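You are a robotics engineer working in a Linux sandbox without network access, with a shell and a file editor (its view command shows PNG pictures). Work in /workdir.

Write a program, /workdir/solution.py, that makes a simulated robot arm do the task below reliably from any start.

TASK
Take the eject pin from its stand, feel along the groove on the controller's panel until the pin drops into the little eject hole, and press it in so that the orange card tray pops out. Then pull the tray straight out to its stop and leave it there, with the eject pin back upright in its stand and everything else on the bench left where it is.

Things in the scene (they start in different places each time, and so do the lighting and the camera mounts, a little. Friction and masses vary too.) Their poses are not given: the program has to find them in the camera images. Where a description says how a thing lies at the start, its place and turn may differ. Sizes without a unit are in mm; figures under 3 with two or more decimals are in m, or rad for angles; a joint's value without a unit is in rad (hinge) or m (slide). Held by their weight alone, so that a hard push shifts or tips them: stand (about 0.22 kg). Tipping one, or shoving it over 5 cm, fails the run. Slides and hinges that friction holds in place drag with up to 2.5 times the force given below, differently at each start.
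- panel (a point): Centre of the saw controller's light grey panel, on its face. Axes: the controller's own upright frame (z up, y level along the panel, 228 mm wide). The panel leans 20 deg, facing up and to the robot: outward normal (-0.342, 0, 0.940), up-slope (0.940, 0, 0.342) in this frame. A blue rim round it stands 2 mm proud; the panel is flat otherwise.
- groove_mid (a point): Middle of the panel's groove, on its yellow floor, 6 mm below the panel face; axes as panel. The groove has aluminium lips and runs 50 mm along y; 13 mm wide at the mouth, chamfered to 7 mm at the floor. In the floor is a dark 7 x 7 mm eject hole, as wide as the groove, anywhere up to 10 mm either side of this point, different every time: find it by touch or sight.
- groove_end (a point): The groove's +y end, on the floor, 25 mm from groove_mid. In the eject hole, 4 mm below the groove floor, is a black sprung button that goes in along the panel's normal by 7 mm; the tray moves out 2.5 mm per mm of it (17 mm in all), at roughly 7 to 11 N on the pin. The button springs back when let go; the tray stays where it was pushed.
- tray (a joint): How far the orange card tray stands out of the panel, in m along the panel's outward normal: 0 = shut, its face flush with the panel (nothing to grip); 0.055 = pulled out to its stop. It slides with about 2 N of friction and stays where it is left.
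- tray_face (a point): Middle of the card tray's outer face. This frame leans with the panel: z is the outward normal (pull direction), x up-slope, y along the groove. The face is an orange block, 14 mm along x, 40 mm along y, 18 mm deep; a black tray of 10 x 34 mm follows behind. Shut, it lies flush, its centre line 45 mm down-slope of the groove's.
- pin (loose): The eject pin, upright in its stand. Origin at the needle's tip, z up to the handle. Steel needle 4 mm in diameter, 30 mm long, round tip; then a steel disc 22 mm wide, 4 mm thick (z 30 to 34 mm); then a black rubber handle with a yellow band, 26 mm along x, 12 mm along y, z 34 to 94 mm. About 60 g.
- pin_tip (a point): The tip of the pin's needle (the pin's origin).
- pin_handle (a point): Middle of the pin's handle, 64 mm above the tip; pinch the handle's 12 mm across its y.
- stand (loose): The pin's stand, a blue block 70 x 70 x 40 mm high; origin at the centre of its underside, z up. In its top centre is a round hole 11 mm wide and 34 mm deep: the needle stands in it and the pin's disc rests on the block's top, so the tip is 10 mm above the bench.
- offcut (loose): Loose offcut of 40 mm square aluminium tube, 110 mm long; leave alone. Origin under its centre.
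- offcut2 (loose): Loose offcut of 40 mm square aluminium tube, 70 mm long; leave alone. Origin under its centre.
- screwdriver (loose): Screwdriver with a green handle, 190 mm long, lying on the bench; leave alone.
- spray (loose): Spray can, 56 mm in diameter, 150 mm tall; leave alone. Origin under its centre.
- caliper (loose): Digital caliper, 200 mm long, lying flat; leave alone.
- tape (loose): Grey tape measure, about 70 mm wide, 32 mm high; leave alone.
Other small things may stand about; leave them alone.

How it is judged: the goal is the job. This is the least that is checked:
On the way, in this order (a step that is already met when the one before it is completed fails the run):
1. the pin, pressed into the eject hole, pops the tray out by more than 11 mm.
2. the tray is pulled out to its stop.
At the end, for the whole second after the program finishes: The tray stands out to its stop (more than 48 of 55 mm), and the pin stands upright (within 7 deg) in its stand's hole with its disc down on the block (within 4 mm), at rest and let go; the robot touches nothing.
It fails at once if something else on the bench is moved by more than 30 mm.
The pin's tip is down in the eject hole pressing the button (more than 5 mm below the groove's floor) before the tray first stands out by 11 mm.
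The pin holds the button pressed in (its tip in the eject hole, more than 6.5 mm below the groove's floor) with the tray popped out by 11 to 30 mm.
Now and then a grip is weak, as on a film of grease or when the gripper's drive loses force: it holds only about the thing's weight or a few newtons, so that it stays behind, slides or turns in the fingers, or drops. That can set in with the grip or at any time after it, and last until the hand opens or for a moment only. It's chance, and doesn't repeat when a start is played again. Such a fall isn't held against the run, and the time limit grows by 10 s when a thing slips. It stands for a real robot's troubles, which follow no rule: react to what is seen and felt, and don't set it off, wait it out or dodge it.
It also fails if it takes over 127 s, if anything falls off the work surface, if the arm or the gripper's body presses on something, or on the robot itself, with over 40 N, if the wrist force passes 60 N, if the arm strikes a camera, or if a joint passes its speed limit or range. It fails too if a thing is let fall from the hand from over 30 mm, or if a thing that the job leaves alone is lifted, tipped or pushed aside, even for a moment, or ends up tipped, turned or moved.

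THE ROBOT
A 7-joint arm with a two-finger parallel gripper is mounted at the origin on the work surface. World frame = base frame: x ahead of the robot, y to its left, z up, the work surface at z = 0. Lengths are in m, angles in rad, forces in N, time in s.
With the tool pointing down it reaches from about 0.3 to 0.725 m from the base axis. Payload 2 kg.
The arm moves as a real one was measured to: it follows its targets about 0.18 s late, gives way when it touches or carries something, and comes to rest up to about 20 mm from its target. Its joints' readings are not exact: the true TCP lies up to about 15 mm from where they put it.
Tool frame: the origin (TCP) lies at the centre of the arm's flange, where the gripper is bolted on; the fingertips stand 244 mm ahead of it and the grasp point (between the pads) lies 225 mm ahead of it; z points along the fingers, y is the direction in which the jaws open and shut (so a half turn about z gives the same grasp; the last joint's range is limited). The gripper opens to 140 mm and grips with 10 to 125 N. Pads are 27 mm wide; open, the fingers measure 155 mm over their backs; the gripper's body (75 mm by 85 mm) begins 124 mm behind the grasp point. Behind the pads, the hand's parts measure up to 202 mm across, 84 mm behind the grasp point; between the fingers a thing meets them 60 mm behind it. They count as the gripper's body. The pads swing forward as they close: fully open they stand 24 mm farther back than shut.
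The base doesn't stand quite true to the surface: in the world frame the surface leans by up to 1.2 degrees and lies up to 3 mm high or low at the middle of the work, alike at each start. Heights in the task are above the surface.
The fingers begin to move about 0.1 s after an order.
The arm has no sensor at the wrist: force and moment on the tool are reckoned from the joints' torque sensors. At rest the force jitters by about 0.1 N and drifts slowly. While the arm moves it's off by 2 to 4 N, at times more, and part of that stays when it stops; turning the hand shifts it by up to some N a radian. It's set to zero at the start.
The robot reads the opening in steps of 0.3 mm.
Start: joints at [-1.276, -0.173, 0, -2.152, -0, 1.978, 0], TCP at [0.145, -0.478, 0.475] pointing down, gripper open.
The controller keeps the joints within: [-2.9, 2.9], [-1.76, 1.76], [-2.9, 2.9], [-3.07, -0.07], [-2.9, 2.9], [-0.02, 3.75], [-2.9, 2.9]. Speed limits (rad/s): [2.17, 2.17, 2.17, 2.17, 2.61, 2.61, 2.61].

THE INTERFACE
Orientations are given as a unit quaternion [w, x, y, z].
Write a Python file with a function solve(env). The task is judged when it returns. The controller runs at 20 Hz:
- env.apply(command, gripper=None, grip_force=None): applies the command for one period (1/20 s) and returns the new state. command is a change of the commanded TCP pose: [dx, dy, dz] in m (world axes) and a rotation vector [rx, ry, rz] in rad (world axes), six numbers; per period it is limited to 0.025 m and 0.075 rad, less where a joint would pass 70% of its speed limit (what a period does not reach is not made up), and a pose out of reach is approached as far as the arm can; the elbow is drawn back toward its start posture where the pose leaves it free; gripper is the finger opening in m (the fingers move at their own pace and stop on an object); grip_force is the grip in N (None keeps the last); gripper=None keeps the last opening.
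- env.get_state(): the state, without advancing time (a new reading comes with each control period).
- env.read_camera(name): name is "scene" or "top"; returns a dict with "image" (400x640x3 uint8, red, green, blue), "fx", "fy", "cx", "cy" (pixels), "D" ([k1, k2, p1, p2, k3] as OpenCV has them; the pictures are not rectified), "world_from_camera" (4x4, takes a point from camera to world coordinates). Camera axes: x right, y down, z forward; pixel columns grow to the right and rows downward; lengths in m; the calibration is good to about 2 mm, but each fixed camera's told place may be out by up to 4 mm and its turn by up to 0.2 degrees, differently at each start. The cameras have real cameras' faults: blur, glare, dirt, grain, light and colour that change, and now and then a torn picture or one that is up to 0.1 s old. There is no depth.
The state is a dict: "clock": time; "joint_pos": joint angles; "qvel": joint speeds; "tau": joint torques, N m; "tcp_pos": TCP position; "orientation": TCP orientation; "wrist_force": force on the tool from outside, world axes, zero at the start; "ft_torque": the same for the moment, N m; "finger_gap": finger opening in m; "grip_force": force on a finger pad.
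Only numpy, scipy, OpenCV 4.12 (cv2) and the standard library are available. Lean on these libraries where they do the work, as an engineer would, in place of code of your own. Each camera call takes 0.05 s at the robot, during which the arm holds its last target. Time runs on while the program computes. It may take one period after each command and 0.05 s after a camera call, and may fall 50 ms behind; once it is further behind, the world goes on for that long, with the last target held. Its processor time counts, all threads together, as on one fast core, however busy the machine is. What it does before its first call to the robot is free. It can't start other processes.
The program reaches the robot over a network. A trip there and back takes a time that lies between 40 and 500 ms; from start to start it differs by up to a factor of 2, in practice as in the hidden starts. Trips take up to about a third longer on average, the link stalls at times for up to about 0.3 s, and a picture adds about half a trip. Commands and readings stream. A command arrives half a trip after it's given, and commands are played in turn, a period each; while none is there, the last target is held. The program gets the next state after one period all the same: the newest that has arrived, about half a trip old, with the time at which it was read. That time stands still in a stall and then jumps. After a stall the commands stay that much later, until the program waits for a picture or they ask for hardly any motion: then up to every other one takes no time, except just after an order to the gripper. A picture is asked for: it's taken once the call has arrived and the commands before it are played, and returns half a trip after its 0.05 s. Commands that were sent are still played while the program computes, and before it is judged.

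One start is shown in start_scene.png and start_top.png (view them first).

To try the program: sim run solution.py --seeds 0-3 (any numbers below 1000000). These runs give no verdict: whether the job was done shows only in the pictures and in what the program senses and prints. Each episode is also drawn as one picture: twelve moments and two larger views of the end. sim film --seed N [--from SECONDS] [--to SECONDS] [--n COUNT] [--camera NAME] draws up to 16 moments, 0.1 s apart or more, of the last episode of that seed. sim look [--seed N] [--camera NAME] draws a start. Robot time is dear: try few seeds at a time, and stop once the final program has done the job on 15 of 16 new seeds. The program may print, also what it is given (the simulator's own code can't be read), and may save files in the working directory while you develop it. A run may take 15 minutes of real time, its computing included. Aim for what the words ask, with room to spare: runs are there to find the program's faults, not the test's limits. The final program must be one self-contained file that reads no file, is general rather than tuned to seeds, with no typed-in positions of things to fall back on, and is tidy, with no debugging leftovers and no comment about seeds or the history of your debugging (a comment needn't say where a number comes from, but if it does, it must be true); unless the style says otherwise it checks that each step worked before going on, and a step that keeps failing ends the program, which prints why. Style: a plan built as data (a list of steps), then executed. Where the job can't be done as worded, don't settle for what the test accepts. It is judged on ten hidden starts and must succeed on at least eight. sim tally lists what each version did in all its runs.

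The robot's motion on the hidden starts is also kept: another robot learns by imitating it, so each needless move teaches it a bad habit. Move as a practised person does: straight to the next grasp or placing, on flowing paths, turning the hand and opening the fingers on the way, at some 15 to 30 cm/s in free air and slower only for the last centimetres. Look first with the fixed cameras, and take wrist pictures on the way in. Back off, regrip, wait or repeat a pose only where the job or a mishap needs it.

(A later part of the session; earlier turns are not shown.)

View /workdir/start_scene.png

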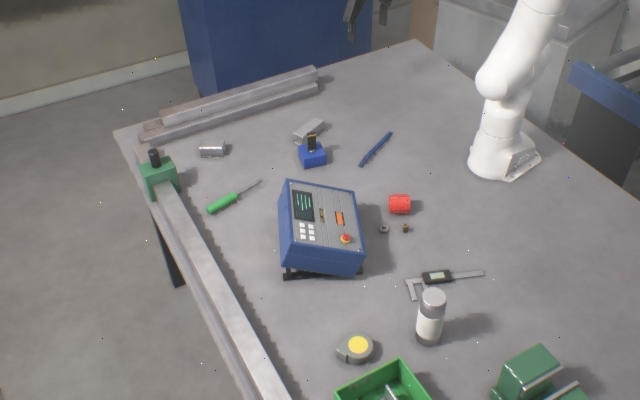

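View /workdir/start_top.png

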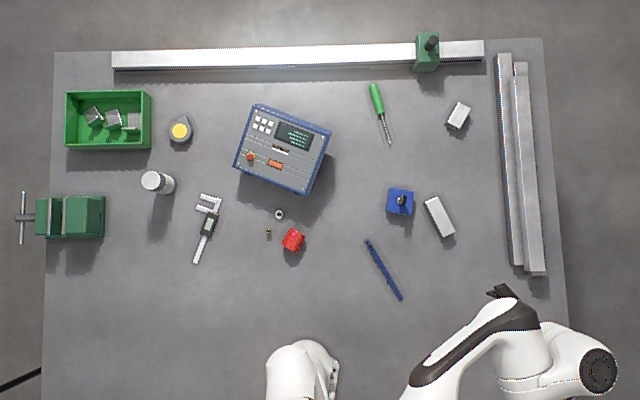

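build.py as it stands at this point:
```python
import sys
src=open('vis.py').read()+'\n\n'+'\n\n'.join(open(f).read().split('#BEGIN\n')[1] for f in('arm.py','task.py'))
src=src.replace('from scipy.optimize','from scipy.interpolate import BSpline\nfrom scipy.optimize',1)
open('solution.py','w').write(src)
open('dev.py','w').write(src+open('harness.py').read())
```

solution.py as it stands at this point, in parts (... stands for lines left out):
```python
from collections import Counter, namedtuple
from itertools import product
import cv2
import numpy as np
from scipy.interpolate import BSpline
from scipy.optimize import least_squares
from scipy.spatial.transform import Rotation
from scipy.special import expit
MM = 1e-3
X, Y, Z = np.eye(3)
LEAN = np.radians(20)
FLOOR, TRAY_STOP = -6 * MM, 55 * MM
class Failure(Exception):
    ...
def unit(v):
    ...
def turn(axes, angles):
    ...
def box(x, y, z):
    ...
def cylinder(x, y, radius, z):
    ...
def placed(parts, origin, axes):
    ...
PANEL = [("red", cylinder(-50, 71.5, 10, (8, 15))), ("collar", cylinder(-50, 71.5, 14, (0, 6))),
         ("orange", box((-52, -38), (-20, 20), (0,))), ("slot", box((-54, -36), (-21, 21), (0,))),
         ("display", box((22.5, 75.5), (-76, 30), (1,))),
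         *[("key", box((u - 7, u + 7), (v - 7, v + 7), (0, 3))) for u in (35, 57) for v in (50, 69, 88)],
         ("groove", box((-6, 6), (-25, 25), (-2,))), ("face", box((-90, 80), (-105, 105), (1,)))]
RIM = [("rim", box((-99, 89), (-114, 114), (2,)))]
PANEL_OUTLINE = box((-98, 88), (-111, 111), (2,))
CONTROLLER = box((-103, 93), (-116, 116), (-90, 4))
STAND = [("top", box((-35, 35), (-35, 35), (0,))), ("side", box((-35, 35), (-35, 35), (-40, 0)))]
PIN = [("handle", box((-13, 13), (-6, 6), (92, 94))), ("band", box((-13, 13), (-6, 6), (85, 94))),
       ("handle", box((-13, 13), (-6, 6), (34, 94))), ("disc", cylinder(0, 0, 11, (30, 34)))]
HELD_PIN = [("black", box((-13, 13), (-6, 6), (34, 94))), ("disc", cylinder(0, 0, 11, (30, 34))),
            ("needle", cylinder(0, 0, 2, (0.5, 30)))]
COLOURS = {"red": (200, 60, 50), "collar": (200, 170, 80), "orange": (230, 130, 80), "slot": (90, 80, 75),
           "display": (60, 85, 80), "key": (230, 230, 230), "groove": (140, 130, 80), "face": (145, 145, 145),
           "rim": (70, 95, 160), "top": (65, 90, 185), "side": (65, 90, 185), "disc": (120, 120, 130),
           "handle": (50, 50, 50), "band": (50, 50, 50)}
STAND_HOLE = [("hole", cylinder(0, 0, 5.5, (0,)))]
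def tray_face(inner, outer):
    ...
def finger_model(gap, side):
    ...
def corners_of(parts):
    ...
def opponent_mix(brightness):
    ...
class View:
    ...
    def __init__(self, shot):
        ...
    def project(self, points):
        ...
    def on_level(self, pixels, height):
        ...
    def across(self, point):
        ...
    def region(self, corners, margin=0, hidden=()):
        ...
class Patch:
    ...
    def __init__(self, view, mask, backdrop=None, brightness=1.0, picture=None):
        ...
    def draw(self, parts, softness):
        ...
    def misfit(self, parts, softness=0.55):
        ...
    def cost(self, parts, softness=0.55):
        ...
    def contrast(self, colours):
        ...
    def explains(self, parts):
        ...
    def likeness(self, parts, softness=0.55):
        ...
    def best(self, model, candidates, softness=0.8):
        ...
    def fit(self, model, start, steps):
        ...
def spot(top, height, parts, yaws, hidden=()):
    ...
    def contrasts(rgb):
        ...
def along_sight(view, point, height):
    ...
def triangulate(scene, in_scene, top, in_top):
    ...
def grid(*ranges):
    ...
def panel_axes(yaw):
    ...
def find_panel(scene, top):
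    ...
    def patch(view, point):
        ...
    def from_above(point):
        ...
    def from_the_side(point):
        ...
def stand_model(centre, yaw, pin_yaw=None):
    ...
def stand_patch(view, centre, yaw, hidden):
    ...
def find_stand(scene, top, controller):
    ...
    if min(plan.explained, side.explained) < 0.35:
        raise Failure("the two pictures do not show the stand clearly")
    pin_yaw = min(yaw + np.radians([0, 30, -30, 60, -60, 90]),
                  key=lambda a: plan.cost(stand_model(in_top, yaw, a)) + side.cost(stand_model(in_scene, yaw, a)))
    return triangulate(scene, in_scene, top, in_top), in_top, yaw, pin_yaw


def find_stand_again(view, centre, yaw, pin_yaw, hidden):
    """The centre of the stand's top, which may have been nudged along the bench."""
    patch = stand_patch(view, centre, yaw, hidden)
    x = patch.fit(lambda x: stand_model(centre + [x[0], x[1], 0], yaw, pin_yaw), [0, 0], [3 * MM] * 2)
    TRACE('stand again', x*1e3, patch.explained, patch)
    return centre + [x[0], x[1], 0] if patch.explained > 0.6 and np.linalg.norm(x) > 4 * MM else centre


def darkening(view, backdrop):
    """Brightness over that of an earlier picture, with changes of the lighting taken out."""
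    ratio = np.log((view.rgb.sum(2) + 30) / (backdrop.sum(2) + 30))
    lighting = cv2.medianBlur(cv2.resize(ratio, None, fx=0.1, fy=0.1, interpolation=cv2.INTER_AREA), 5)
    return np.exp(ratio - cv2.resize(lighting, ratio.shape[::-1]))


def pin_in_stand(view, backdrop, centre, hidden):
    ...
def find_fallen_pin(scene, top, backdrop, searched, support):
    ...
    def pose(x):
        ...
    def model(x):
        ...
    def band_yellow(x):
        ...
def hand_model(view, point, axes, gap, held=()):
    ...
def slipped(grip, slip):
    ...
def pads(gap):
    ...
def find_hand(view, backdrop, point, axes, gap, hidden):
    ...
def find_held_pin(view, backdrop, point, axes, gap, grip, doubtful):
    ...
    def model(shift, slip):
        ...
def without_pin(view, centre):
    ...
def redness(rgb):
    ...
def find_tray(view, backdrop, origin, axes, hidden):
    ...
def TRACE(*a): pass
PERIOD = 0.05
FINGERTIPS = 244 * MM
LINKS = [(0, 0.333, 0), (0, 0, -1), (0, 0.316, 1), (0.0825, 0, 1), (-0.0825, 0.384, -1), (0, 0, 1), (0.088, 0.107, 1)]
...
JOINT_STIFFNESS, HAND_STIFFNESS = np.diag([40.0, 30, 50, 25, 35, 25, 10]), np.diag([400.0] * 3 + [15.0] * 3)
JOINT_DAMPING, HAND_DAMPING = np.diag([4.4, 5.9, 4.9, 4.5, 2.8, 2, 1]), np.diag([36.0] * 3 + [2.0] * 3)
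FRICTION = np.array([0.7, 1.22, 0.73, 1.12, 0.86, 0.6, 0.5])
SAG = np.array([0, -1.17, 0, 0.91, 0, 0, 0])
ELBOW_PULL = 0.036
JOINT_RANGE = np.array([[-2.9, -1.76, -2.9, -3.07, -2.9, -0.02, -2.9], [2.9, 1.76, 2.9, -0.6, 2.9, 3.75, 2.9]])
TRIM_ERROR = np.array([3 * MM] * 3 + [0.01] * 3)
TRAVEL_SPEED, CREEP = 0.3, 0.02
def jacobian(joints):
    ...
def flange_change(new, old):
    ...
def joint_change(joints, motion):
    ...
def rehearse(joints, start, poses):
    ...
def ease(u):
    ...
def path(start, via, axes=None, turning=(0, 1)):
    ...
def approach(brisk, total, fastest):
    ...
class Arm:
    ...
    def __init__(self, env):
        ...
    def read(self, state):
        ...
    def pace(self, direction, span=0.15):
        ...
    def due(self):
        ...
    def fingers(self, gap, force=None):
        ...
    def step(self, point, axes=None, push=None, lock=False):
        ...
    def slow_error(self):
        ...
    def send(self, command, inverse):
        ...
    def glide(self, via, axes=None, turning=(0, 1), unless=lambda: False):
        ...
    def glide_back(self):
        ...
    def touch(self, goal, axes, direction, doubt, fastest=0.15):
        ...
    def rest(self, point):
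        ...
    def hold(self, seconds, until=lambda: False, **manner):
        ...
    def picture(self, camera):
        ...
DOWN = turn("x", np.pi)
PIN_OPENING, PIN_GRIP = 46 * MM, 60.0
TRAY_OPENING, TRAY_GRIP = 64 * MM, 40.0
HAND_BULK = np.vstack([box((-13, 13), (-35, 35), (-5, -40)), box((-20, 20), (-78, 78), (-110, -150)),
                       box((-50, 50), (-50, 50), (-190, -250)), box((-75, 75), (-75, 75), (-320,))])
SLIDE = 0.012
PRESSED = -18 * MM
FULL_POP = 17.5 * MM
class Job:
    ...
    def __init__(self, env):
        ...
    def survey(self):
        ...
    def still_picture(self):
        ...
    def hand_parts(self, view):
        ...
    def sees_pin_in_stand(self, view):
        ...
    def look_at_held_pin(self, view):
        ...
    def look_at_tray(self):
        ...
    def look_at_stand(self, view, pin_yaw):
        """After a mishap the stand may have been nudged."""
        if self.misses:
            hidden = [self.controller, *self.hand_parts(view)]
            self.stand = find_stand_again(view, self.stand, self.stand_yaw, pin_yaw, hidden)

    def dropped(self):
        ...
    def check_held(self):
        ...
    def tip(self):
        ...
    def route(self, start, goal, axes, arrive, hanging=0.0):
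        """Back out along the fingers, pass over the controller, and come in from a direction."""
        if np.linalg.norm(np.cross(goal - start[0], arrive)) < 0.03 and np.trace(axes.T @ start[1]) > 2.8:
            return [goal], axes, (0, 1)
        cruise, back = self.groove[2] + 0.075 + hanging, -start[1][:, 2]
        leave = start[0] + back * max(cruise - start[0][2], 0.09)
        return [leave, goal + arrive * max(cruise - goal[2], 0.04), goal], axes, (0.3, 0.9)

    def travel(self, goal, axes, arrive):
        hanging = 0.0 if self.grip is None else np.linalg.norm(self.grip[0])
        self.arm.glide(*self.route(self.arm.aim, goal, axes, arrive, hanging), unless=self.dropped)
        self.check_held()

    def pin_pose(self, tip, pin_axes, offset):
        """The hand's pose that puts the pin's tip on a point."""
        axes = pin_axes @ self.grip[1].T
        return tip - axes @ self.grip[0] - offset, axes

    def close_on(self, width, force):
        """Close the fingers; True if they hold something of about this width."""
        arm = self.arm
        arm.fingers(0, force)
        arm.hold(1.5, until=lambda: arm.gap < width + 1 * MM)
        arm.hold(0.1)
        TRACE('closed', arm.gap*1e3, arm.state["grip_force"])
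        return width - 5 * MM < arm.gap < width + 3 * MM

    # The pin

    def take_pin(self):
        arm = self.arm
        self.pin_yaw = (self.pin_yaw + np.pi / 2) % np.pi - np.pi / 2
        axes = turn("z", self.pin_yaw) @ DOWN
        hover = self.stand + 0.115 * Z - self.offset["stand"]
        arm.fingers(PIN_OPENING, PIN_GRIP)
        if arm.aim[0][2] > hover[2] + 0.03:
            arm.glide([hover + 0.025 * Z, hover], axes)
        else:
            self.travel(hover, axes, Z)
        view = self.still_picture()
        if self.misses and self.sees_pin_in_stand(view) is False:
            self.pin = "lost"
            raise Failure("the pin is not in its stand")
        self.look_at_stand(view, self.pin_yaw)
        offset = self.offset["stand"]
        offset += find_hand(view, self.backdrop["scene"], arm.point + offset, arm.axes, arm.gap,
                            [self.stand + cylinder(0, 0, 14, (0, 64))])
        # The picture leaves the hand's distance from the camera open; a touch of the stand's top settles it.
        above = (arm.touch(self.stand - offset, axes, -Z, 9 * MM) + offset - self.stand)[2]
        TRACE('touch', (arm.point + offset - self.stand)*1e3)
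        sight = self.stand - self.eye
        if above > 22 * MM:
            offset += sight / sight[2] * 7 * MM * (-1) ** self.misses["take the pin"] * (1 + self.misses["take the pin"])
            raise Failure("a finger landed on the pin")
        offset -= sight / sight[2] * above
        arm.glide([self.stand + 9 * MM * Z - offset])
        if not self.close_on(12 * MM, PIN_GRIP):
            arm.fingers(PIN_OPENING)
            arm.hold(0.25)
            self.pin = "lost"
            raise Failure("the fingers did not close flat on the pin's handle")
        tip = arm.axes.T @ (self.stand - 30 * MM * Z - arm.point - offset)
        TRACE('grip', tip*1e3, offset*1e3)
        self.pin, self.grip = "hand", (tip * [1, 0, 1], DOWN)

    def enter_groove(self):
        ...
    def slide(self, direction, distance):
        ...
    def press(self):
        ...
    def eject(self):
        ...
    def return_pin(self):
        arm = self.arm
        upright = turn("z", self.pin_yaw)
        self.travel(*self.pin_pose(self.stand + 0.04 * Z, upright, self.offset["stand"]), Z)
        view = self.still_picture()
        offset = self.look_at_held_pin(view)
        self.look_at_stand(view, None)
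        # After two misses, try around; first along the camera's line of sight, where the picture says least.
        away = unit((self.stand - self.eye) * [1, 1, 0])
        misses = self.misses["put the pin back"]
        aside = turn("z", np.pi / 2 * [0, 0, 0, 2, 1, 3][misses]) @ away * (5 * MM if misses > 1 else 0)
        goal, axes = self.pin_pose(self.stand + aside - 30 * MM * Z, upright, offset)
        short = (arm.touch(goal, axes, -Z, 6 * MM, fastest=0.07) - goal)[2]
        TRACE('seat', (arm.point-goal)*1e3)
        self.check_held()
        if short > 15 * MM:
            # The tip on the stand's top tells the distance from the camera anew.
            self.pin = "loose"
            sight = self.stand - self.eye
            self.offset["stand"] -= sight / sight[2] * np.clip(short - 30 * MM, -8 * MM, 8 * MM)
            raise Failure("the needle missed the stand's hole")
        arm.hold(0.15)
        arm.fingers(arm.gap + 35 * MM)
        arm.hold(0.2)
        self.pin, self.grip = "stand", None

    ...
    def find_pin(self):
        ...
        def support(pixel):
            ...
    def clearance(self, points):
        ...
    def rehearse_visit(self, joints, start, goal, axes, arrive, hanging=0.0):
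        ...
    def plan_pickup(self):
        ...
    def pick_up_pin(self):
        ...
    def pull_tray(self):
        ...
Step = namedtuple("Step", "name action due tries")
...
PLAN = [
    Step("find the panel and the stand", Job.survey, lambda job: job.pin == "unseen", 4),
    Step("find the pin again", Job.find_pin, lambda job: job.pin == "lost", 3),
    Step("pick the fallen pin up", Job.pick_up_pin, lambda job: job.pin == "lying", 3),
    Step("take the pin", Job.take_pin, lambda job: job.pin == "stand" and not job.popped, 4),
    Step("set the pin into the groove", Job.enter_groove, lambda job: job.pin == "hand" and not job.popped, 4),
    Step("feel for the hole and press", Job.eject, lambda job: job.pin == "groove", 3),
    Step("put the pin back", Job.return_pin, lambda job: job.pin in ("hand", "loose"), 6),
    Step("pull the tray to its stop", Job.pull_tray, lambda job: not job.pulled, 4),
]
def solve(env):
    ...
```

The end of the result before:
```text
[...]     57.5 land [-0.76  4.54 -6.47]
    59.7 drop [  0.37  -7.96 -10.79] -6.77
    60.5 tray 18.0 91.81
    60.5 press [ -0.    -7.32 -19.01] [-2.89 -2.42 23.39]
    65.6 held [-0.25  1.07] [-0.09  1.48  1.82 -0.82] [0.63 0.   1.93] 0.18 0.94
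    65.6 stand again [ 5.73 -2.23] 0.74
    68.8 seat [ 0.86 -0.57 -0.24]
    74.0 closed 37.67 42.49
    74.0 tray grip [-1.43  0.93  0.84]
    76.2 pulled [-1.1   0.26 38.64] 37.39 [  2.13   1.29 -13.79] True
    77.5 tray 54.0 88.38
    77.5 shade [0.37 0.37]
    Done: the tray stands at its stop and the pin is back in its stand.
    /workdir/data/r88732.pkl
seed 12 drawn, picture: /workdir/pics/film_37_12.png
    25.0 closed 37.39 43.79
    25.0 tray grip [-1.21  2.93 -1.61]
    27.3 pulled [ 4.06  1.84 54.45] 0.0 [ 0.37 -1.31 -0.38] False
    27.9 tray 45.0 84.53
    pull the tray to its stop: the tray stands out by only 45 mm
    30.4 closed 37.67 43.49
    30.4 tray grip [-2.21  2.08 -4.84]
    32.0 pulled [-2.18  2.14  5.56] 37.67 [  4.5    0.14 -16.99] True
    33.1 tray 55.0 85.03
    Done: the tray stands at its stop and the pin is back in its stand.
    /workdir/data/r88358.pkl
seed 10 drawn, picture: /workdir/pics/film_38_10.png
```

```bash
cd /workdir; python3 - <<'E'
s=open('vis.py').read()
a=s.index("def find_stand_again");b=s.index("def darkening")
s=s[:a]+'''def find_stand_again(view, centre, yaw, pin_yaw, hidden):
    """Centre of the top and yaw of a stand that may have been nudged along the bench."""
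    patch = stand_patch(view, centre, yaw, hidden)
    x = patch.fit(lambda x: stand_model(centre + [x[0], x[1], 0], x[2], pin_yaw), [0, 0, yaw], [3 * MM, 3 * MM, 0.08])
    TRACE('stand again', x*[1e3,1e3,57], patch.explained, patch)
    if patch.explained > 0.6 and np.hypot(x[0], x[1]) > 4 * MM:
        return centre + [x[0], x[1], 0], x[2]
    return centre, yaw


'''+s[b:]
open('vis.py','w').write(s)
s=open('task.py').read()
s=s.replace("self.stand = find_stand_again(","self.stand, self.stand_yaw = find_stand_again(")
a=s.index("        if np.linalg.norm(np.cross(goal - start[0]");b=s.index("    def travel(")
s=s[:a]+'''        point, back = start[0], -start[1][:, 2]
        if np.linalg.norm(np.cross(goal - point, arrive)) < 0.03 and np.trace(axes.T @ start[1]) > 2.8:
            return [point + arrive * max((goal - point) @ arrive, 0), goal], axes, (0.3, 1)
        cruise = self.groove[2] + 0.075 + hanging
        coming_in = [goal + arrive * max(cruise - goal[2], 0.04), goal]
        if point[2] > cruise:
            return coming_in, axes, (0, 0.9)
        return [point + back * max(cruise - point[2], 0.09), *coming_in], axes, (0.3, 0.9)

'''+s[b:]
a=s.index("        hover = self.stand + 0.115");b=s.index("        view = self.still_picture()\n        if self.misses and")
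s=s[:a]+'''        arm.fingers(PIN_OPENING, PIN_GRIP)
        self.travel(self.stand + 0.115 * Z - self.offset["stand"], axes, Z)
'''+s[b:]
a=s.index("    def close_on(");b=s.index("    # The pin\n")
s=s[:a]+'''    def close_on(self, width, force):
        """Close the fingers, anew if the grip reads weak; True if they hold something of about this width."""
        arm = self.arm
        for last_chance in (False, True):
            arm.fingers(0, force)
            arm.hold(1.5, until=lambda: arm.gap < width + 1 * MM)
            arm.hold(0.4, until=lambda: arm.state["grip_force"] > force / 2)
            TRACE('closed', arm.gap*1e3, arm.state["grip_force"])
            holding = width - 6 * MM < arm.gap < width + 3 * MM
            if last_chance or not holding or arm.state["grip_force"] > force / 2:
                return holding
            arm.fingers(width + 20 * MM)
            arm.hold(1.5, until=lambda: arm.gap > width + 10 * MM)

'''+s[b:]
open('task.py','w').write(s)
s=open('build.py').read()
s=s.replace("open('solution.py','w').write(src)","import re\nopen('solution.py','w').write(re.sub(r'\\n{4,}','\\n\\n\\n',re.sub(r'(?m)^.*TRACE.*\\n','',src)))")
open('build.py','w').write(s)
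E
python3 build.py; cat solution.py
```

```text
from collections import Counter, namedtuple
from itertools import product

import cv2
import numpy as np
from scipy.interpolate import BSpline
from scipy.optimize import least_squares
from scipy.spatial.transform import Rotation
from scipy.special import expit

MM = 1e-3
X, Y, Z = np.eye(3)
LEAN = np.radians(20)
FLOOR, TRAY_STOP = -6 * MM, 55 * MM


class Failure(Exception):
    """A step did not work; the message says why."""


def unit(v):
    return v / np.linalg.norm(v)


def turn(axes, angles):
    return Rotation.from_euler(axes, angles).as_matrix()


def box(x, y, z):
    """Corners of a box whose extents are given in mm."""
    return np.array([[a, b, c] for a in x for b in y for c in z]) * MM


def cylinder(x, y, radius, z):
    """Corners of an upright cylinder given in mm."""
    angles = np.arange(12) * np.pi / 6
    return np.array([[x + radius * np.cos(a), y + radius * np.sin(a), c] for a in angles for c in z]) * MM


def placed(parts, origin, axes):
    return [(paint, origin + corners @ axes.T) for paint, corners in parts]


# Models are lists of (paint, corners of a convex part), the foremost part first.
PANEL = [("red", cylinder(-50, 71.5, 10, (8, 15))), ("collar", cylinder(-50, 71.5, 14, (0, 6))),
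         ("orange", box((-52, -38), (-20, 20), (0,))), ("slot", box((-54, -36), (-21, 21), (0,))),
         ("display", box((22.5, 75.5), (-76, 30), (1,))),
         *[("key", box((u - 7, u + 7), (v - 7, v + 7), (0, 3))) for u in (35, 57) for v in (50, 69, 88)],
         ("groove", box((-6, 6), (-25, 25), (-2,))), ("face", box((-90, 80), (-105, 105), (1,)))]
RIM = [("rim", box((-99, 89), (-114, 114), (2,)))]
PANEL_OUTLINE = box((-98, 88), (-111, 111), (2,))
CONTROLLER = box((-103, 93), (-116, 116), (-90, 4))
STAND = [("top", box((-35, 35), (-35, 35), (0,))), ("side", box((-35, 35), (-35, 35), (-40, 0)))]
PIN = [("handle", box((-13, 13), (-6, 6), (92, 94))), ("band", box((-13, 13), (-6, 6), (85, 94))),
       ("handle", box((-13, 13), (-6, 6), (34, 94))), ("disc", cylinder(0, 0, 11, (30, 34)))]
HELD_PIN = [("black", box((-13, 13), (-6, 6), (34, 94))), ("disc", cylinder(0, 0, 11, (30, 34))),
            ("needle", cylinder(0, 0, 2, (0.5, 30)))]
COLOURS = {"red": (200, 60, 50), "collar": (200, 170, 80), "orange": (230, 130, 80), "slot": (90, 80, 75),
           "display": (60, 85, 80), "key": (230, 230, 230), "groove": (140, 130, 80), "face": (145, 145, 145),
           "rim": (70, 95, 160), "top": (65, 90, 185), "side": (65, 90, 185), "disc": (120, 120, 130),
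           "handle": (50, 50, 50), "band": (50, 50, 50)}
STAND_HOLE = [("hole", cylinder(0, 0, 5.5, (0,)))]


def tray_face(inner, outer):
    """The orange block between two heights over the panel."""
    return box((-52, -38), (-20, 20), (inner / MM, outer / MM))


def finger_model(gap, side):
    """One finger, about the point where the fingertips meet; z runs along the fingers."""
    half = gap / MM / 2
    tip = np.sqrt(100 ** 2 - (half - 5) ** 2) - 100
    pad = box((-13.5, 13.5), (side * half, side * (half + 7.5)), (tip - 66, tip))
    link = np.vstack([box((-13.5, 13.5), (side * (half + 2), side * (half + 20)), (tip - 68,)),
                      box((-18, 18), (side * 10, side * 62), (-150,))])
    return [("black", pad), ("black", link)]


def corners_of(parts):
    return np.vstack([corners for _, corners in parts])


def opponent_mix(brightness):
    """From red, green and blue to a weighted brightness and two colour differences."""
    return np.array([[0.58 * brightness] * 3, [0.71, 0, -0.71], [-0.41, 0.82, -0.41]]).T


class View:
    """One picture with its calibration."""

    def __init__(self, shot):
        self.rgb = cv2.GaussianBlur(shot["image"].astype(np.float32), (0, 0), 0.7)
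        self.matrix = np.array([[shot["fx"], 0, shot["cx"]], [0, shot["fy"], shot["cy"]], [0, 0, 1]])
        self.lens = np.asarray(shot["D"], float)
        pose = np.asarray(shot["world_from_camera"], float)
        self.axes, self.eye = pose[:3, :3], pose[:3, 3]

    def project(self, points):
        local = (np.reshape(points, (-1, 3)) - self.eye) @ self.axes
        return cv2.projectPoints(local, np.zeros(3), np.zeros(3), self.matrix, self.lens)[0][:, 0]

    def on_level(self, pixels, height):
        """Where the rays through the pixels meet a level plane."""
        flat = cv2.undistortPoints(np.reshape(pixels, (-1, 1, 2)).astype(float), self.matrix, self.lens)[:, 0]
        rays = np.c_[flat, np.ones(len(flat))] @ self.axes.T
        return self.eye + rays * ((height - self.eye[2]) / rays[:, 2:])

    def across(self, point):
        """Two unit vectors (rows) square to the line of sight to a point."""
        sight = unit(point - self.eye)
        right = unit(np.cross(self.axes[:, 1], sight))
        return np.array([right, np.cross(sight, right)])

    def region(self, corners, margin=0, hidden=()):
        """Mask of a convex body's outline, grown by a margin in pixels, less the bodies that hide it."""
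        mask = np.zeros(self.rgb.shape[:2], np.uint8)
        hull = cv2.convexHull(np.round(self.project(corners)).astype(np.int32))
        cv2.fillConvexPoly(mask, hull, 1)
        if margin:
            cv2.polylines(mask, [hull], True, 1, 2 * margin)
        for body in hidden:
            mask[self.region(body, 1)] = 0
        return mask > 0


class Patch:
    """Part of a picture, to be explained by a model whose paints are left free."""

    def __init__(self, view, mask, backdrop=None, brightness=1.0, picture=None):
        rows, cols = np.nonzero(mask)
        if len(rows) < 30:
            raise Failure("what is looked for is out of the camera's sight")
        self.view = view
        self.pixels = np.array([cols, rows, np.ones(len(rows))], np.float32)
        self.mix = opponent_mix(brightness)
        self.seen = (view.rgb if picture is None else picture)[mask].astype(float)
        spots = self.pixels[:2].T
        u, v = ((spots - spots.mean(0)) / 30).T
        self.haze = np.c_[u, v, u * u, u * v, v * v]
        if backdrop is None:
            self.ground = np.ones((len(spots), 1))
        else:
            # The ground is an earlier picture under new light, with soft shadows cast on it.
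            earlier = backdrop[mask] / 100
            knots = np.unique(np.round(spots / 9), axis=0) * 9
            shadows = np.exp(-((spots[:, None] - knots) ** 2).sum(2) / 70)
            self.ground = np.c_[np.ones(len(spots)), earlier, earlier.mean(1, keepdims=True) * shadows]

    def draw(self, parts, softness):
        """Each paint's share of each pixel, with soft edges, and the share left bare."""
        flat = self.view.project(corners_of(parts)).astype(np.float32)
        bare, shares, start = np.ones(len(self.seen), np.float32), {}, 0
        for paint, corners in parts:
            hull = cv2.convexHull(flat[start:start + len(corners)])[:, 0]
            start += len(corners)
            edges = np.roll(hull, -1, 0) - hull
            inward = edges[:, ::-1] * np.float32([-1, 1]) / (np.hypot(*edges.T)[:, None] + 1e-9)
            depth = (np.c_[inward, -(inward * hull).sum(1)] @ self.pixels).min(0)
            share = np.maximum(bare - expit(-depth / softness), 0)
            shares[paint] = shares.get(paint, 0) + share
            bare = bare - share
        return shares, bare

    def misfit(self, parts, softness=0.55):
        """Draw the parts, solve for the paints, and return what is left unexplained."""
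        shares, bare = self.draw(parts, softness)
        design = np.column_stack([*shares.values(), bare[:, None] * self.ground, self.haze])
        colours = np.linalg.solve(design.T @ design + 1e-3 * np.eye(design.shape[1]), design.T @ self.seen)
        self.paints = dict(zip(shares, colours))
        self.left = self.seen - design @ colours
        return (self.left @ self.mix).ravel()

    def cost(self, parts, softness=0.55):
        return np.mean(np.hypot(self.misfit(parts, softness), 8.0))

    def contrast(self, colours):
        smooth = np.c_[np.ones(len(colours)), self.haze]
        return ((colours - smooth @ np.linalg.lstsq(smooth, colours, rcond=None)[0]) @ self.mix).ravel()

    def explains(self, parts):
        """The share of the patch's contrast that the parts account for."""
        return 1 - np.sum(self.misfit(parts) ** 2) / np.sum(self.contrast(self.seen) ** 2)

    def likeness(self, parts, softness=0.55):
        """Correlation of the patch with the parts in their usual colours."""
        shares, bare = self.draw(parts, softness)
        expected = sum(np.outer(share, COLOURS[paint]) for paint, share in shares.items()) / (1.001 - bare[:, None])
        return unit(self.contrast(expected)) @ unit(self.contrast(self.seen))

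    def best(self, model, candidates, softness=0.8):
        return min(candidates, key=lambda x: self.cost(model(x), softness))

    def fit(self, model, start, steps):
        """Refine the model's parameters; steps are changes that move it by about a pixel."""
        start, steps = np.asarray(start, float), np.asarray(steps, float)
        residual = lambda u: np.r_[self.misfit(model(start + (u - 10) * steps)), 2 * (u - 10)]
        found = least_squares(residual, np.full(len(start), 10.0), diff_step=0.005, loss="soft_l1",
                              f_scale=10, ftol=1e-4, xtol=1e-3, max_nfev=12)
        result = start + (found.x - 10) * steps
        self.explained = self.explains(model(result))
        return result


def spot(top, height, parts, yaws, hidden=()):
    """Rough place and yaw of a model on a level, by matching its colour contrasts in a plan view."""
    cell = 4 * MM

    def contrasts(rgb):
        opponent = rgb @ opponent_mix(0.25).astype(np.float32)
        return opponent - cv2.GaussianBlur(opponent, (0, 0), 6)

    xs, ys = np.arange(0.15, 0.95, cell), np.arange(-0.6, 0.6, cell)
    rows, columns = np.meshgrid(xs, ys, indexing="ij")
    local = (np.dstack([rows, columns, np.full_like(rows, height)]) - top.eye) @ top.axes
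    ideal = (local[..., :2] / local[..., 2:] * np.diag(top.matrix)[:2] + top.matrix[:2, 2]).astype(np.float32)
    plan = contrasts(cv2.remap(cv2.undistort(top.rgb, top.matrix, top.lens), ideal, None, cv2.INTER_LINEAR))
    for body in hidden:
        outline = (top.on_level(top.project(body), height)[:, 1::-1] - [ys[0], xs[0]]) / cell
        cv2.fillConvexPoly(plan, cv2.convexHull(outline.astype(np.int32)), (0, 0, 0))
    half = int(np.linalg.norm(corners_of(parts)[:, :2], axis=1).max() / cell) + 3
    found = []
    for yaw in yaws:
        drawing = np.full((2 * half + 1, 2 * half + 1, 3), 140, np.uint8)
        for paint, corners in reversed(placed(parts, 0, turn("z", yaw))):
            outline = cv2.convexHull(((corners[:, 1::-1] / cell + half) * 16).astype(np.int32))
            cv2.fillConvexPoly(drawing, outline, COLOURS[paint], cv2.LINE_AA, 4)
        template = contrasts(cv2.GaussianBlur(drawing.astype(np.float32), (0, 0), 0.7))
        power = cv2.boxFilter((plan ** 2).sum(2), -1, drawing.shape[:2])[half:-half, half:-half]
        match = cv2.matchTemplate(plan, template, cv2.TM_CCORR) / np.sqrt(power + 20) / np.linalg.norm(template)
        _, score, _, (column, row) = cv2.minMaxLoc(match / len(drawing))
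        found.append((score, xs[row + half], ys[column + half], yaw))
    score, x, y, yaw = max(found)
    return np.array([x, y, height]), yaw


def along_sight(view, point, height):
    """The point at another height that looks the same."""
    return view.eye + (point - view.eye) * (height - view.eye[2]) / (point[2] - view.eye[2])


def triangulate(scene, in_scene, top, in_top):
    """The point on the scene camera's line of sight that comes nearest to the top camera's."""
    rays = np.c_[in_scene - scene.eye, top.eye - in_top]
    return scene.eye + rays[:, 0] * np.linalg.lstsq(rays, top.eye - scene.eye, rcond=None)[0][0]


def grid(*ranges):
    return np.stack(np.meshgrid(*ranges), -1).reshape(-1, len(ranges))


def panel_axes(yaw):
    return turn("ZY", [yaw, -LEAN])


def find_panel(scene, top):
    """Middle of the groove's mouth, the panel's axes, and the hole's place along the groove."""
    def patch(view, point):
        return Patch(view, view.region(point + PANEL_OUTLINE @ panel_axes(yaw).T), brightness=0.5)

    def from_above(point):
        plan = patch(top, point)
        model = lambda x: placed(PANEL, point + [x[0], x[1], 0], panel_axes(x[2]))
        x = plan.fit(model, plan.best(model, grid(steps, steps, [yaw])), [3 * MM, 3 * MM, 0.03])
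        return point + [x[0], x[1], 0], x[2], plan.explained

    def from_the_side(point):
        return patch(scene, point).likeness(placed(PANEL + RIM, point, panel_axes(yaw)), 1.0)

    steps = np.array([-6, 0, 6]) * MM
    in_top, yaw = spot(top, 0.13, placed(PANEL + RIM, 0, panel_axes(0)), np.radians(np.arange(-42, 43, 6)))
    in_top, yaw, _ = from_above(in_top)
    origin = max((along_sight(top, in_top, height) for height in np.arange(0.06, 0.22, 0.008)), key=from_the_side)
    across = scene.across(origin)
    for _ in range(2):
        side = patch(scene, origin)
        model = lambda x: placed(PANEL, origin + x @ across, panel_axes(yaw))
        shift = side.fit(model, side.best(model, grid(steps, steps)), [3 * MM] * 2)
        origin = triangulate(scene, origin + shift @ across, top, in_top)
    in_top, yaw, explained = from_above(along_sight(top, in_top, origin[2]))
    if min(explained, side.explained, from_the_side(origin)) < 0.3 or np.linalg.norm(in_top - origin) > 20 * MM:
        raise Failure("the two pictures do not show the panel clearly")
    axes = panel_axes(yaw)
    places = np.arange(-10, 10.1, 0.5) * MM
    floor = top.project(in_top - 6 * MM * axes[:, 2] + np.outer(places, axes[:, 1]))
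    shade = cv2.remap(top.rgb, floor[None].astype(np.float32), None, cv2.INTER_CUBIC)[0].sum(1)
    return origin, axes, places[np.argmin(shade)]


def stand_model(centre, yaw, pin_yaw=None):
    """The stand about the centre of its top, with the pin in it if that has a yaw."""
    inside = placed(STAND_HOLE, centre, np.eye(3)) if pin_yaw is None else placed(PIN, centre - 30 * MM * Z, turn("z", pin_yaw))
    return inside + placed(STAND, centre, turn("z", yaw))


def stand_patch(view, centre, yaw, hidden):
    return Patch(view, view.region(corners_of(stand_model(centre, yaw, yaw)), 4, hidden), brightness=0.5)


def find_stand(scene, top, controller):
    """Centre of the stand's top for the scene and the top camera, the stand's yaw, and the pin's."""
    rough, yaw = spot(top, 0.04, stand_model(np.zeros(3), 0, 0), np.radians(np.arange(-40, 46, 15)), [controller])
    plan = stand_patch(top, rough, yaw, [controller])
    x = plan.fit(lambda x: stand_model(rough + [x[0], x[1], 0], x[2], x[2]), [0, 0, yaw], [3 * MM, 3 * MM, 0.08])
    in_top, yaw = rough + [x[0], x[1], 0], x[2]
    across, steps = scene.across(in_top), np.arange(-15, 16, 5) * MM
    model = lambda x: stand_model(in_top + x @ across, yaw, yaw)
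    shift = stand_patch(scene, in_top, yaw, [controller]).best(model, grid(steps, steps))
< truncated lines 309-787 >
...[goal + arrive * max(cruise - goal[2], 0.04), goal]
        if point[2] > cruise:
            return coming_in, axes, (0, 0.9)
        return [point + back * max(cruise - point[2], 0.09), *coming_in], axes, (0.3, 0.9)

    def travel(self, goal, axes, arrive):
        hanging = 0.0 if self.grip is None else np.linalg.norm(self.grip[0])
        self.arm.glide(*self.route(self.arm.aim, goal, axes, arrive, hanging), unless=self.dropped)
        self.check_held()

    def pin_pose(self, tip, pin_axes, offset):
        """The hand's pose that puts the pin's tip on a point."""
        axes = pin_axes @ self.grip[1].T
        return tip - axes @ self.grip[0] - offset, axes

    def close_on(self, width, force):
        """Close the fingers, anew if the grip reads weak; True if they hold something of about this width."""
        arm = self.arm
        for last_chance in (False, True):
            arm.fingers(0, force)
            arm.hold(1.5, until=lambda: arm.gap < width + 1 * MM)
            arm.hold(0.4, until=lambda: arm.state["grip_force"] > force / 2)
            holding = width - 6 * MM < arm.gap < width + 3 * MM
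            if last_chance or not holding or arm.state["grip_force"] > force / 2:
                return holding
            arm.fingers(width + 20 * MM)
            arm.hold(1.5, until=lambda: arm.gap > width + 10 * MM)

    # The pin

    def take_pin(self):
        arm = self.arm
        self.pin_yaw = (self.pin_yaw + np.pi / 2) % np.pi - np.pi / 2
        axes = turn("z", self.pin_yaw) @ DOWN
        arm.fingers(PIN_OPENING, PIN_GRIP)
        self.travel(self.stand + 0.115 * Z - self.offset["stand"], axes, Z)
        view = self.still_picture()
        if self.misses and self.sees_pin_in_stand(view) is False:
            self.pin = "lost"
            raise Failure("the pin is not in its stand")
        self.look_at_stand(view, self.pin_yaw)
        offset = self.offset["stand"]
        offset += find_hand(view, self.backdrop["scene"], arm.point + offset, arm.axes, arm.gap,
                            [self.stand + cylinder(0, 0, 14, (0, 64))])
        # The picture leaves the hand's distance from the camera open; a touch of the stand's top settles it.
        above = (arm.touch(self.stand - offset, axes, -Z, 9 * MM) + offset - self.stand)[2]
        sight = self.stand - self.eye
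        if above > 22 * MM:
            offset += sight / sight[2] * 7 * MM * (-1) ** self.misses["take the pin"] * (1 + self.misses["take the pin"])
            raise Failure("a finger landed on the pin")
        offset -= sight / sight[2] * above
        arm.glide([self.stand + 9 * MM * Z - offset])
        if not self.close_on(12 * MM, PIN_GRIP):
            arm.fingers(PIN_OPENING)
            arm.hold(0.25)
            self.pin = "lost"
            raise Failure("the fingers did not close flat on the pin's handle")
        tip = arm.axes.T @ (self.stand - 30 * MM * Z - arm.point - offset)
        self.pin, self.grip = "hand", (tip * [1, 0, 1], DOWN)

    def enter_groove(self):
        """Set the tip down in the groove a little short of the hole; after a miss, feel in from the side."""
        arm, normal = self.arm, self.normal
        self.heading = 1 if self.hole > 0 else -1
        feel_in = self.misses["feel for the hole and press"] > 0
        spot = self.groove + self.panel @ [11 * MM * feel_in, self.hole - 10 * MM * self.heading, 0]
        self.travel(*self.pin_pose(spot + 0.025 * normal, self.panel, self.offset["stand"]), normal)
        offset = self.offset["panel"] = self.look_at_held_pin(self.still_picture())
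        if self.grip[0][2] > 62 * MM or self.grip[1][2, 2] > -np.cos(np.radians(15)):
            self.pin = "loose"
            raise Failure("the pin has shifted in the fingers")
        arm.touch(*self.pin_pose(spot + (0 if feel_in else FLOOR) * normal, self.panel, offset), -normal, 9 * MM)
        self.check_held()
        if feel_in:
            self.slide(-self.panel[:, 0], 24 * MM)
        self.pin = "groove"

    def slide(self, direction, distance):
        """Draw the tip along under light pressure. Tells of a "drop", a "catch", or None."""
        arm, push = self.arm, -3.5 * self.normal
        start, first, gone, felt = arm.aim[0], arm.point, 0.0, None
        level = self.tip()[2]
        while not felt and (arm.point - start) @ direction < distance:
            gone += SLIDE * PERIOD
            arm.step(start + gone * direction - 1.5 * MM * self.normal, push=push)
            self.check_held()
            if (arm.point - first) @ direction < 2 * MM:
                level = self.tip()[2]
            if self.tip()[2] < level - 2.5 * MM and arm.pace(-self.normal, 0.08) < SLIDE:
                felt = "drop"
            elif (arm.due[0] - arm.point) @ direction > 17 * MM:
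                felt = "catch"
        arm.rest(arm.point)
        return felt

    def press(self):
        """Press along the panel's normal, harder if the tray comes only part way; True once it stands out."""
        arm, start, force = self.arm, self.arm.aim[0], 4.0
        for most in (22, 29):
            before = self.tray
            for force in np.linspace(force, most, 10):
                arm.step(start - 7 * MM * min(force / 22, 1) * self.normal, push=-force * self.normal)
            arm.hold(0.35, push=-most * self.normal)
            self.look_at_tray()
            went_in = (start - arm.point) @ self.normal > 7 * MM
            self.popped = self.tray >= (10 if went_in else 15) * MM
            if self.popped or self.tray < max(before, 4 * MM) + 3 * MM:
                break
        if self.popped and not self.dropped():
            # The tip at the bottom of the hole tells just where the hand is on the panel.
            error = self.tip() - [0, self.hole, PRESSED]
            self.offset["panel"] = self.offset["panel"] - self.panel @ np.clip(error, -8 * MM, 8 * MM)
        arm.rest(arm.point)
        for force in np.linspace(force, 2, 5)[1:]:
            arm.step(arm.aim[0], push=-force * self.normal)
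        self.check_held()
        return self.popped

    def eject(self):
        """Feel toward where the hole was seen, then back; press wherever the tip drops or catches."""
        self.pin = "hand"
        for heading in (self.heading, -self.heading):
            felt = "drop"
            while felt == "drop":
                felt = self.slide(heading * self.panel[:, 1], 15 * MM - heading * self.tip()[1])
                if felt and self.press():
                    return
        if self.misses["feel for the hole and press"] or abs(self.tip()[2] - FLOOR) > 9 * MM:
            self.pin = "loose"
        raise Failure("the pin found no hole that pops the tray")

    def return_pin(self):
        arm = self.arm
        upright = turn("z", self.pin_yaw)
        self.travel(*self.pin_pose(self.stand + 0.04 * Z, upright, self.offset["stand"]), Z)
        view = self.still_picture()
        offset = self.look_at_held_pin(view)
        self.look_at_stand(view, None)
        # After two misses, try around; first along the camera's line of sight, where the picture says least.
        away = unit((self.stand - self.eye) * [1, 1, 0])
        misses = self.misses["put the pin back"]
        aside = turn("z", np.pi / 2 * [0, 0, 0, 2, 1, 3][misses]) @ away * (5 * MM if misses > 1 else 0)
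        goal, axes = self.pin_pose(self.stand + aside - 30 * MM * Z, upright, offset)
        short = (arm.touch(goal, axes, -Z, 6 * MM, fastest=0.07) - goal)[2]
        self.check_held()
        if short > 15 * MM:
            # The tip on the stand's top tells the distance from the camera anew.
            self.pin = "loose"
            sight = self.stand - self.eye
            self.offset["stand"] -= sight / sight[2] * np.clip(short - 30 * MM, -8 * MM, 8 * MM)
            raise Failure("the needle missed the stand's hole")
        arm.hold(0.15)
        arm.fingers(arm.gap + 35 * MM)
        arm.hold(0.2)
        self.pin, self.grip = "stand", None

    # A pin that got away

    def find_pin(self):
        arm = self.arm
        if np.linalg.norm((arm.aim[0] - self.stand)[:2]) < 0.15:
            clear = self.stand[2] + 0.125 - self.offset["stand"][2] - arm.aim[0][2]
            if clear > 0:
                arm.glide([arm.aim[0] - arm.aim[1][:, 2] * clear])
            if self.sees_pin_in_stand(self.still_picture()):
                self.pin = "stand"
                return
        self.travel(*self.lookout, Z)
        scene = self.still_picture()
        if self.sees_pin_in_stand(scene):
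            self.pin = "stand"
            return
        top = arm.picture("top")

        def support(pixel):
            ray = top.on_level(pixel, 0)[0] - top.eye
            spot = top.eye + ray * ((self.groove - top.eye) @ self.normal) / (ray @ self.normal)
            if self.clearance(spot[None] - 5 * MM * self.normal) < 0:
                return spot, self.panel
            return top.on_level(pixel, self.stand[2] - 40 * MM)[0], np.eye(3)

        around = np.vstack([self.stand + cylinder(0, 0, 250, (0,)), self.groove * [1, 1, 0] + cylinder(0, 0, 420, (0,))])
        searched = top.region(around, 0, [self.groove + tray_face(0, self.tray) @ self.panel.T])
        middle, axes = find_fallen_pin(scene, top, self.backdrop["top"], searched, support)
        self.fallen = (middle - self.top_error, axes)
        self.pin = "lying"

    def clearance(self, points):
        """About how far the nearest of some points stays out of the controller."""
        local = (points - self.groove) @ self.panel
        return np.max([abs(local[:, 0] + 5 * MM) - 96 * MM, abs(local[:, 1]) - 116 * MM, local[:, 2]], 0).min()

    def rehearse_visit(self, joints, start, goal, axes, arrive, hanging=0.0):
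        """Joints and their margin for a trip to a place and two seconds there; no margin if the hand has no room."""
        hand = goal + HAND_BULK @ axes.T
        on_stand = (np.linalg.norm((hand - self.stand)[:, :2], axis=1) < 45 * MM) & (hand[:, 2] < self.stand[2])
        if self.clearance(hand) < 0 or on_stand.any():
            return joints, -1.0
        hover = (goal + 0.06 * arrive, axes)
        poses = [*path(start, *self.route(start, *hover, arrive, hanging)), *path(hover, [goal]), *[(goal, axes)] * 20]
        return rehearse(joints, start, poses)

    def plan_pickup(self):
        """A slanted grip on the lying pin with which the arm can also stand it upright in the stand."""
        arm, (middle, pin) = self.arm, self.fallen
        broad = abs(pin[2, 1]) > abs(pin[2, 0])
        jaws, up = (pin[:, 0], pin[:, 1]) if broad else (pin[:, 1], pin[:, 0])
        up = up * np.sign(up[2])
        for slant, side in product(np.radians([50, 35, 20]), (jaws, -jaws)):
            ahead = -np.cos(slant) * up - np.sin(slant) * pin[:, 2]
            axes = np.column_stack([np.cross(side, ahead), side, ahead])
            joints, margin = self.rehearse_visit(arm.joints, arm.aim, middle, axes, up)
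            if margin < 0.15:
                continue
            held = axes.T @ pin
            for bearing in np.radians([15, -15, 40, -45, 100, 125]):
                yaw = bearing - np.arctan2(held[2, 1], held[2, 0])
                upright = (self.stand + 0.035 * Z, turn("z", yaw) @ held.T)
                if self.rehearse_visit(joints, (middle, axes), *upright, Z, 0.065)[1] > 0.15:
                    return axes, up, (26 if broad else 12) * MM, yaw
        raise Failure("the pin lies where the hand cannot take it")

    def pick_up_pin(self):
        arm, (middle, pin) = self.arm, self.fallen
        self.pin = "lost"
        axes, up, width, self.pin_yaw = self.plan_pickup()
        goal = middle - self.offset["stand"]
        arm.fingers(width + 30 * MM, PIN_GRIP)
        self.travel(goal + 0.06 * up, axes, up)
        arm.glide([arm.touch(goal, axes, -up, 9 * MM) + 2 * MM * up])
        if not self.close_on(width, PIN_GRIP):
            arm.fingers(width + 30 * MM)
            raise Failure("the fingers did not close on the lying pin")
        lying = 2 * MM + 13.5 * MM * abs(axes[:, 0] @ up) - (8.5 if width > 20 * MM else 13) * MM
        self.pin, self.grip = "loose", (axes.T @ (-64 * MM * pin[:, 2] - lying * up), axes.T @ pin)

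    # The tray

    def pull_tray(self):
        arm, normal = self.arm, self.normal
        out = min(self.tray - 1 * MM, TRAY_STOP) if self.misses["pull the tray to its stop"] else FULL_POP
        goal = self.groove + self.panel @ [-45 * MM, 0, max(out - 13 * MM, 3 * MM)] - self.offset["panel"]
        arm.fingers(TRAY_OPENING, TRAY_GRIP)
        self.travel(goal, self.panel @ DOWN, normal)
        at_stop = False
        if self.close_on(40 * MM, TRAY_GRIP):
            arm.rest(arm.point)
            start = arm.point
            for gone in approach(TRAY_STOP - out - 14 * MM, TRAY_STOP - out + 9 * MM, 0.07):
                arm.step(start + gone * normal, push=4 * normal)
            arm.hold(arm.lag * PERIOD, push=4 * normal)
            at_stop = arm.gap > 30 * MM and (arm.aim[0] - arm.point) @ normal > 4 * MM
            arm.rest(arm.point)
        arm.fingers(TRAY_OPENING)
        arm.hold(0.2, push=2 * normal)
        arm.glide([goal + (TRAY_STOP - out + 0.06) * normal])
        view = self.look_at_tray()
        self.popped = self.tray > 9 * MM
        self.pulled = self.tray > (40 if at_stop else 54) * MM
        if self.sees_pin_in_stand(view) is False:
            self.pin = "lost"
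        if not self.pulled:
            raise Failure("the tray stands out by only %.0f mm" % (self.tray / MM))


Step = namedtuple("Step", "name action due tries")

# The first step that is due is the next one done, so a mishap leads back to the step that mends it.
PLAN = [
    Step("find the panel and the stand", Job.survey, lambda job: job.pin == "unseen", 4),
    Step("find the pin again", Job.find_pin, lambda job: job.pin == "lost", 3),
    Step("pick the fallen pin up", Job.pick_up_pin, lambda job: job.pin == "lying", 3),
    Step("take the pin", Job.take_pin, lambda job: job.pin == "stand" and not job.popped, 4),
    Step("set the pin into the groove", Job.enter_groove, lambda job: job.pin == "hand" and not job.popped, 4),
    Step("feel for the hole and press", Job.eject, lambda job: job.pin == "groove", 3),
    Step("put the pin back", Job.return_pin, lambda job: job.pin in ("hand", "loose"), 6),
    Step("pull the tray to its stop", Job.pull_tray, lambda job: not job.pulled, 4),
]


def solve(env):
    job = Job(env)
    while step := next((step for step in PLAN if step.due(job)), None):
        try:
            step.action(job)
        except Failure as why:
            job.misses[step.name] += 1
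            print(f"{step.name}: {why}")
            if job.misses[step.name] >= step.tries:
                print(f"Stopped: '{step.name}' failed {step.tries} times.")
                return
    print("Done: the tray stands at its stop and the pin is back in its stand.")
```

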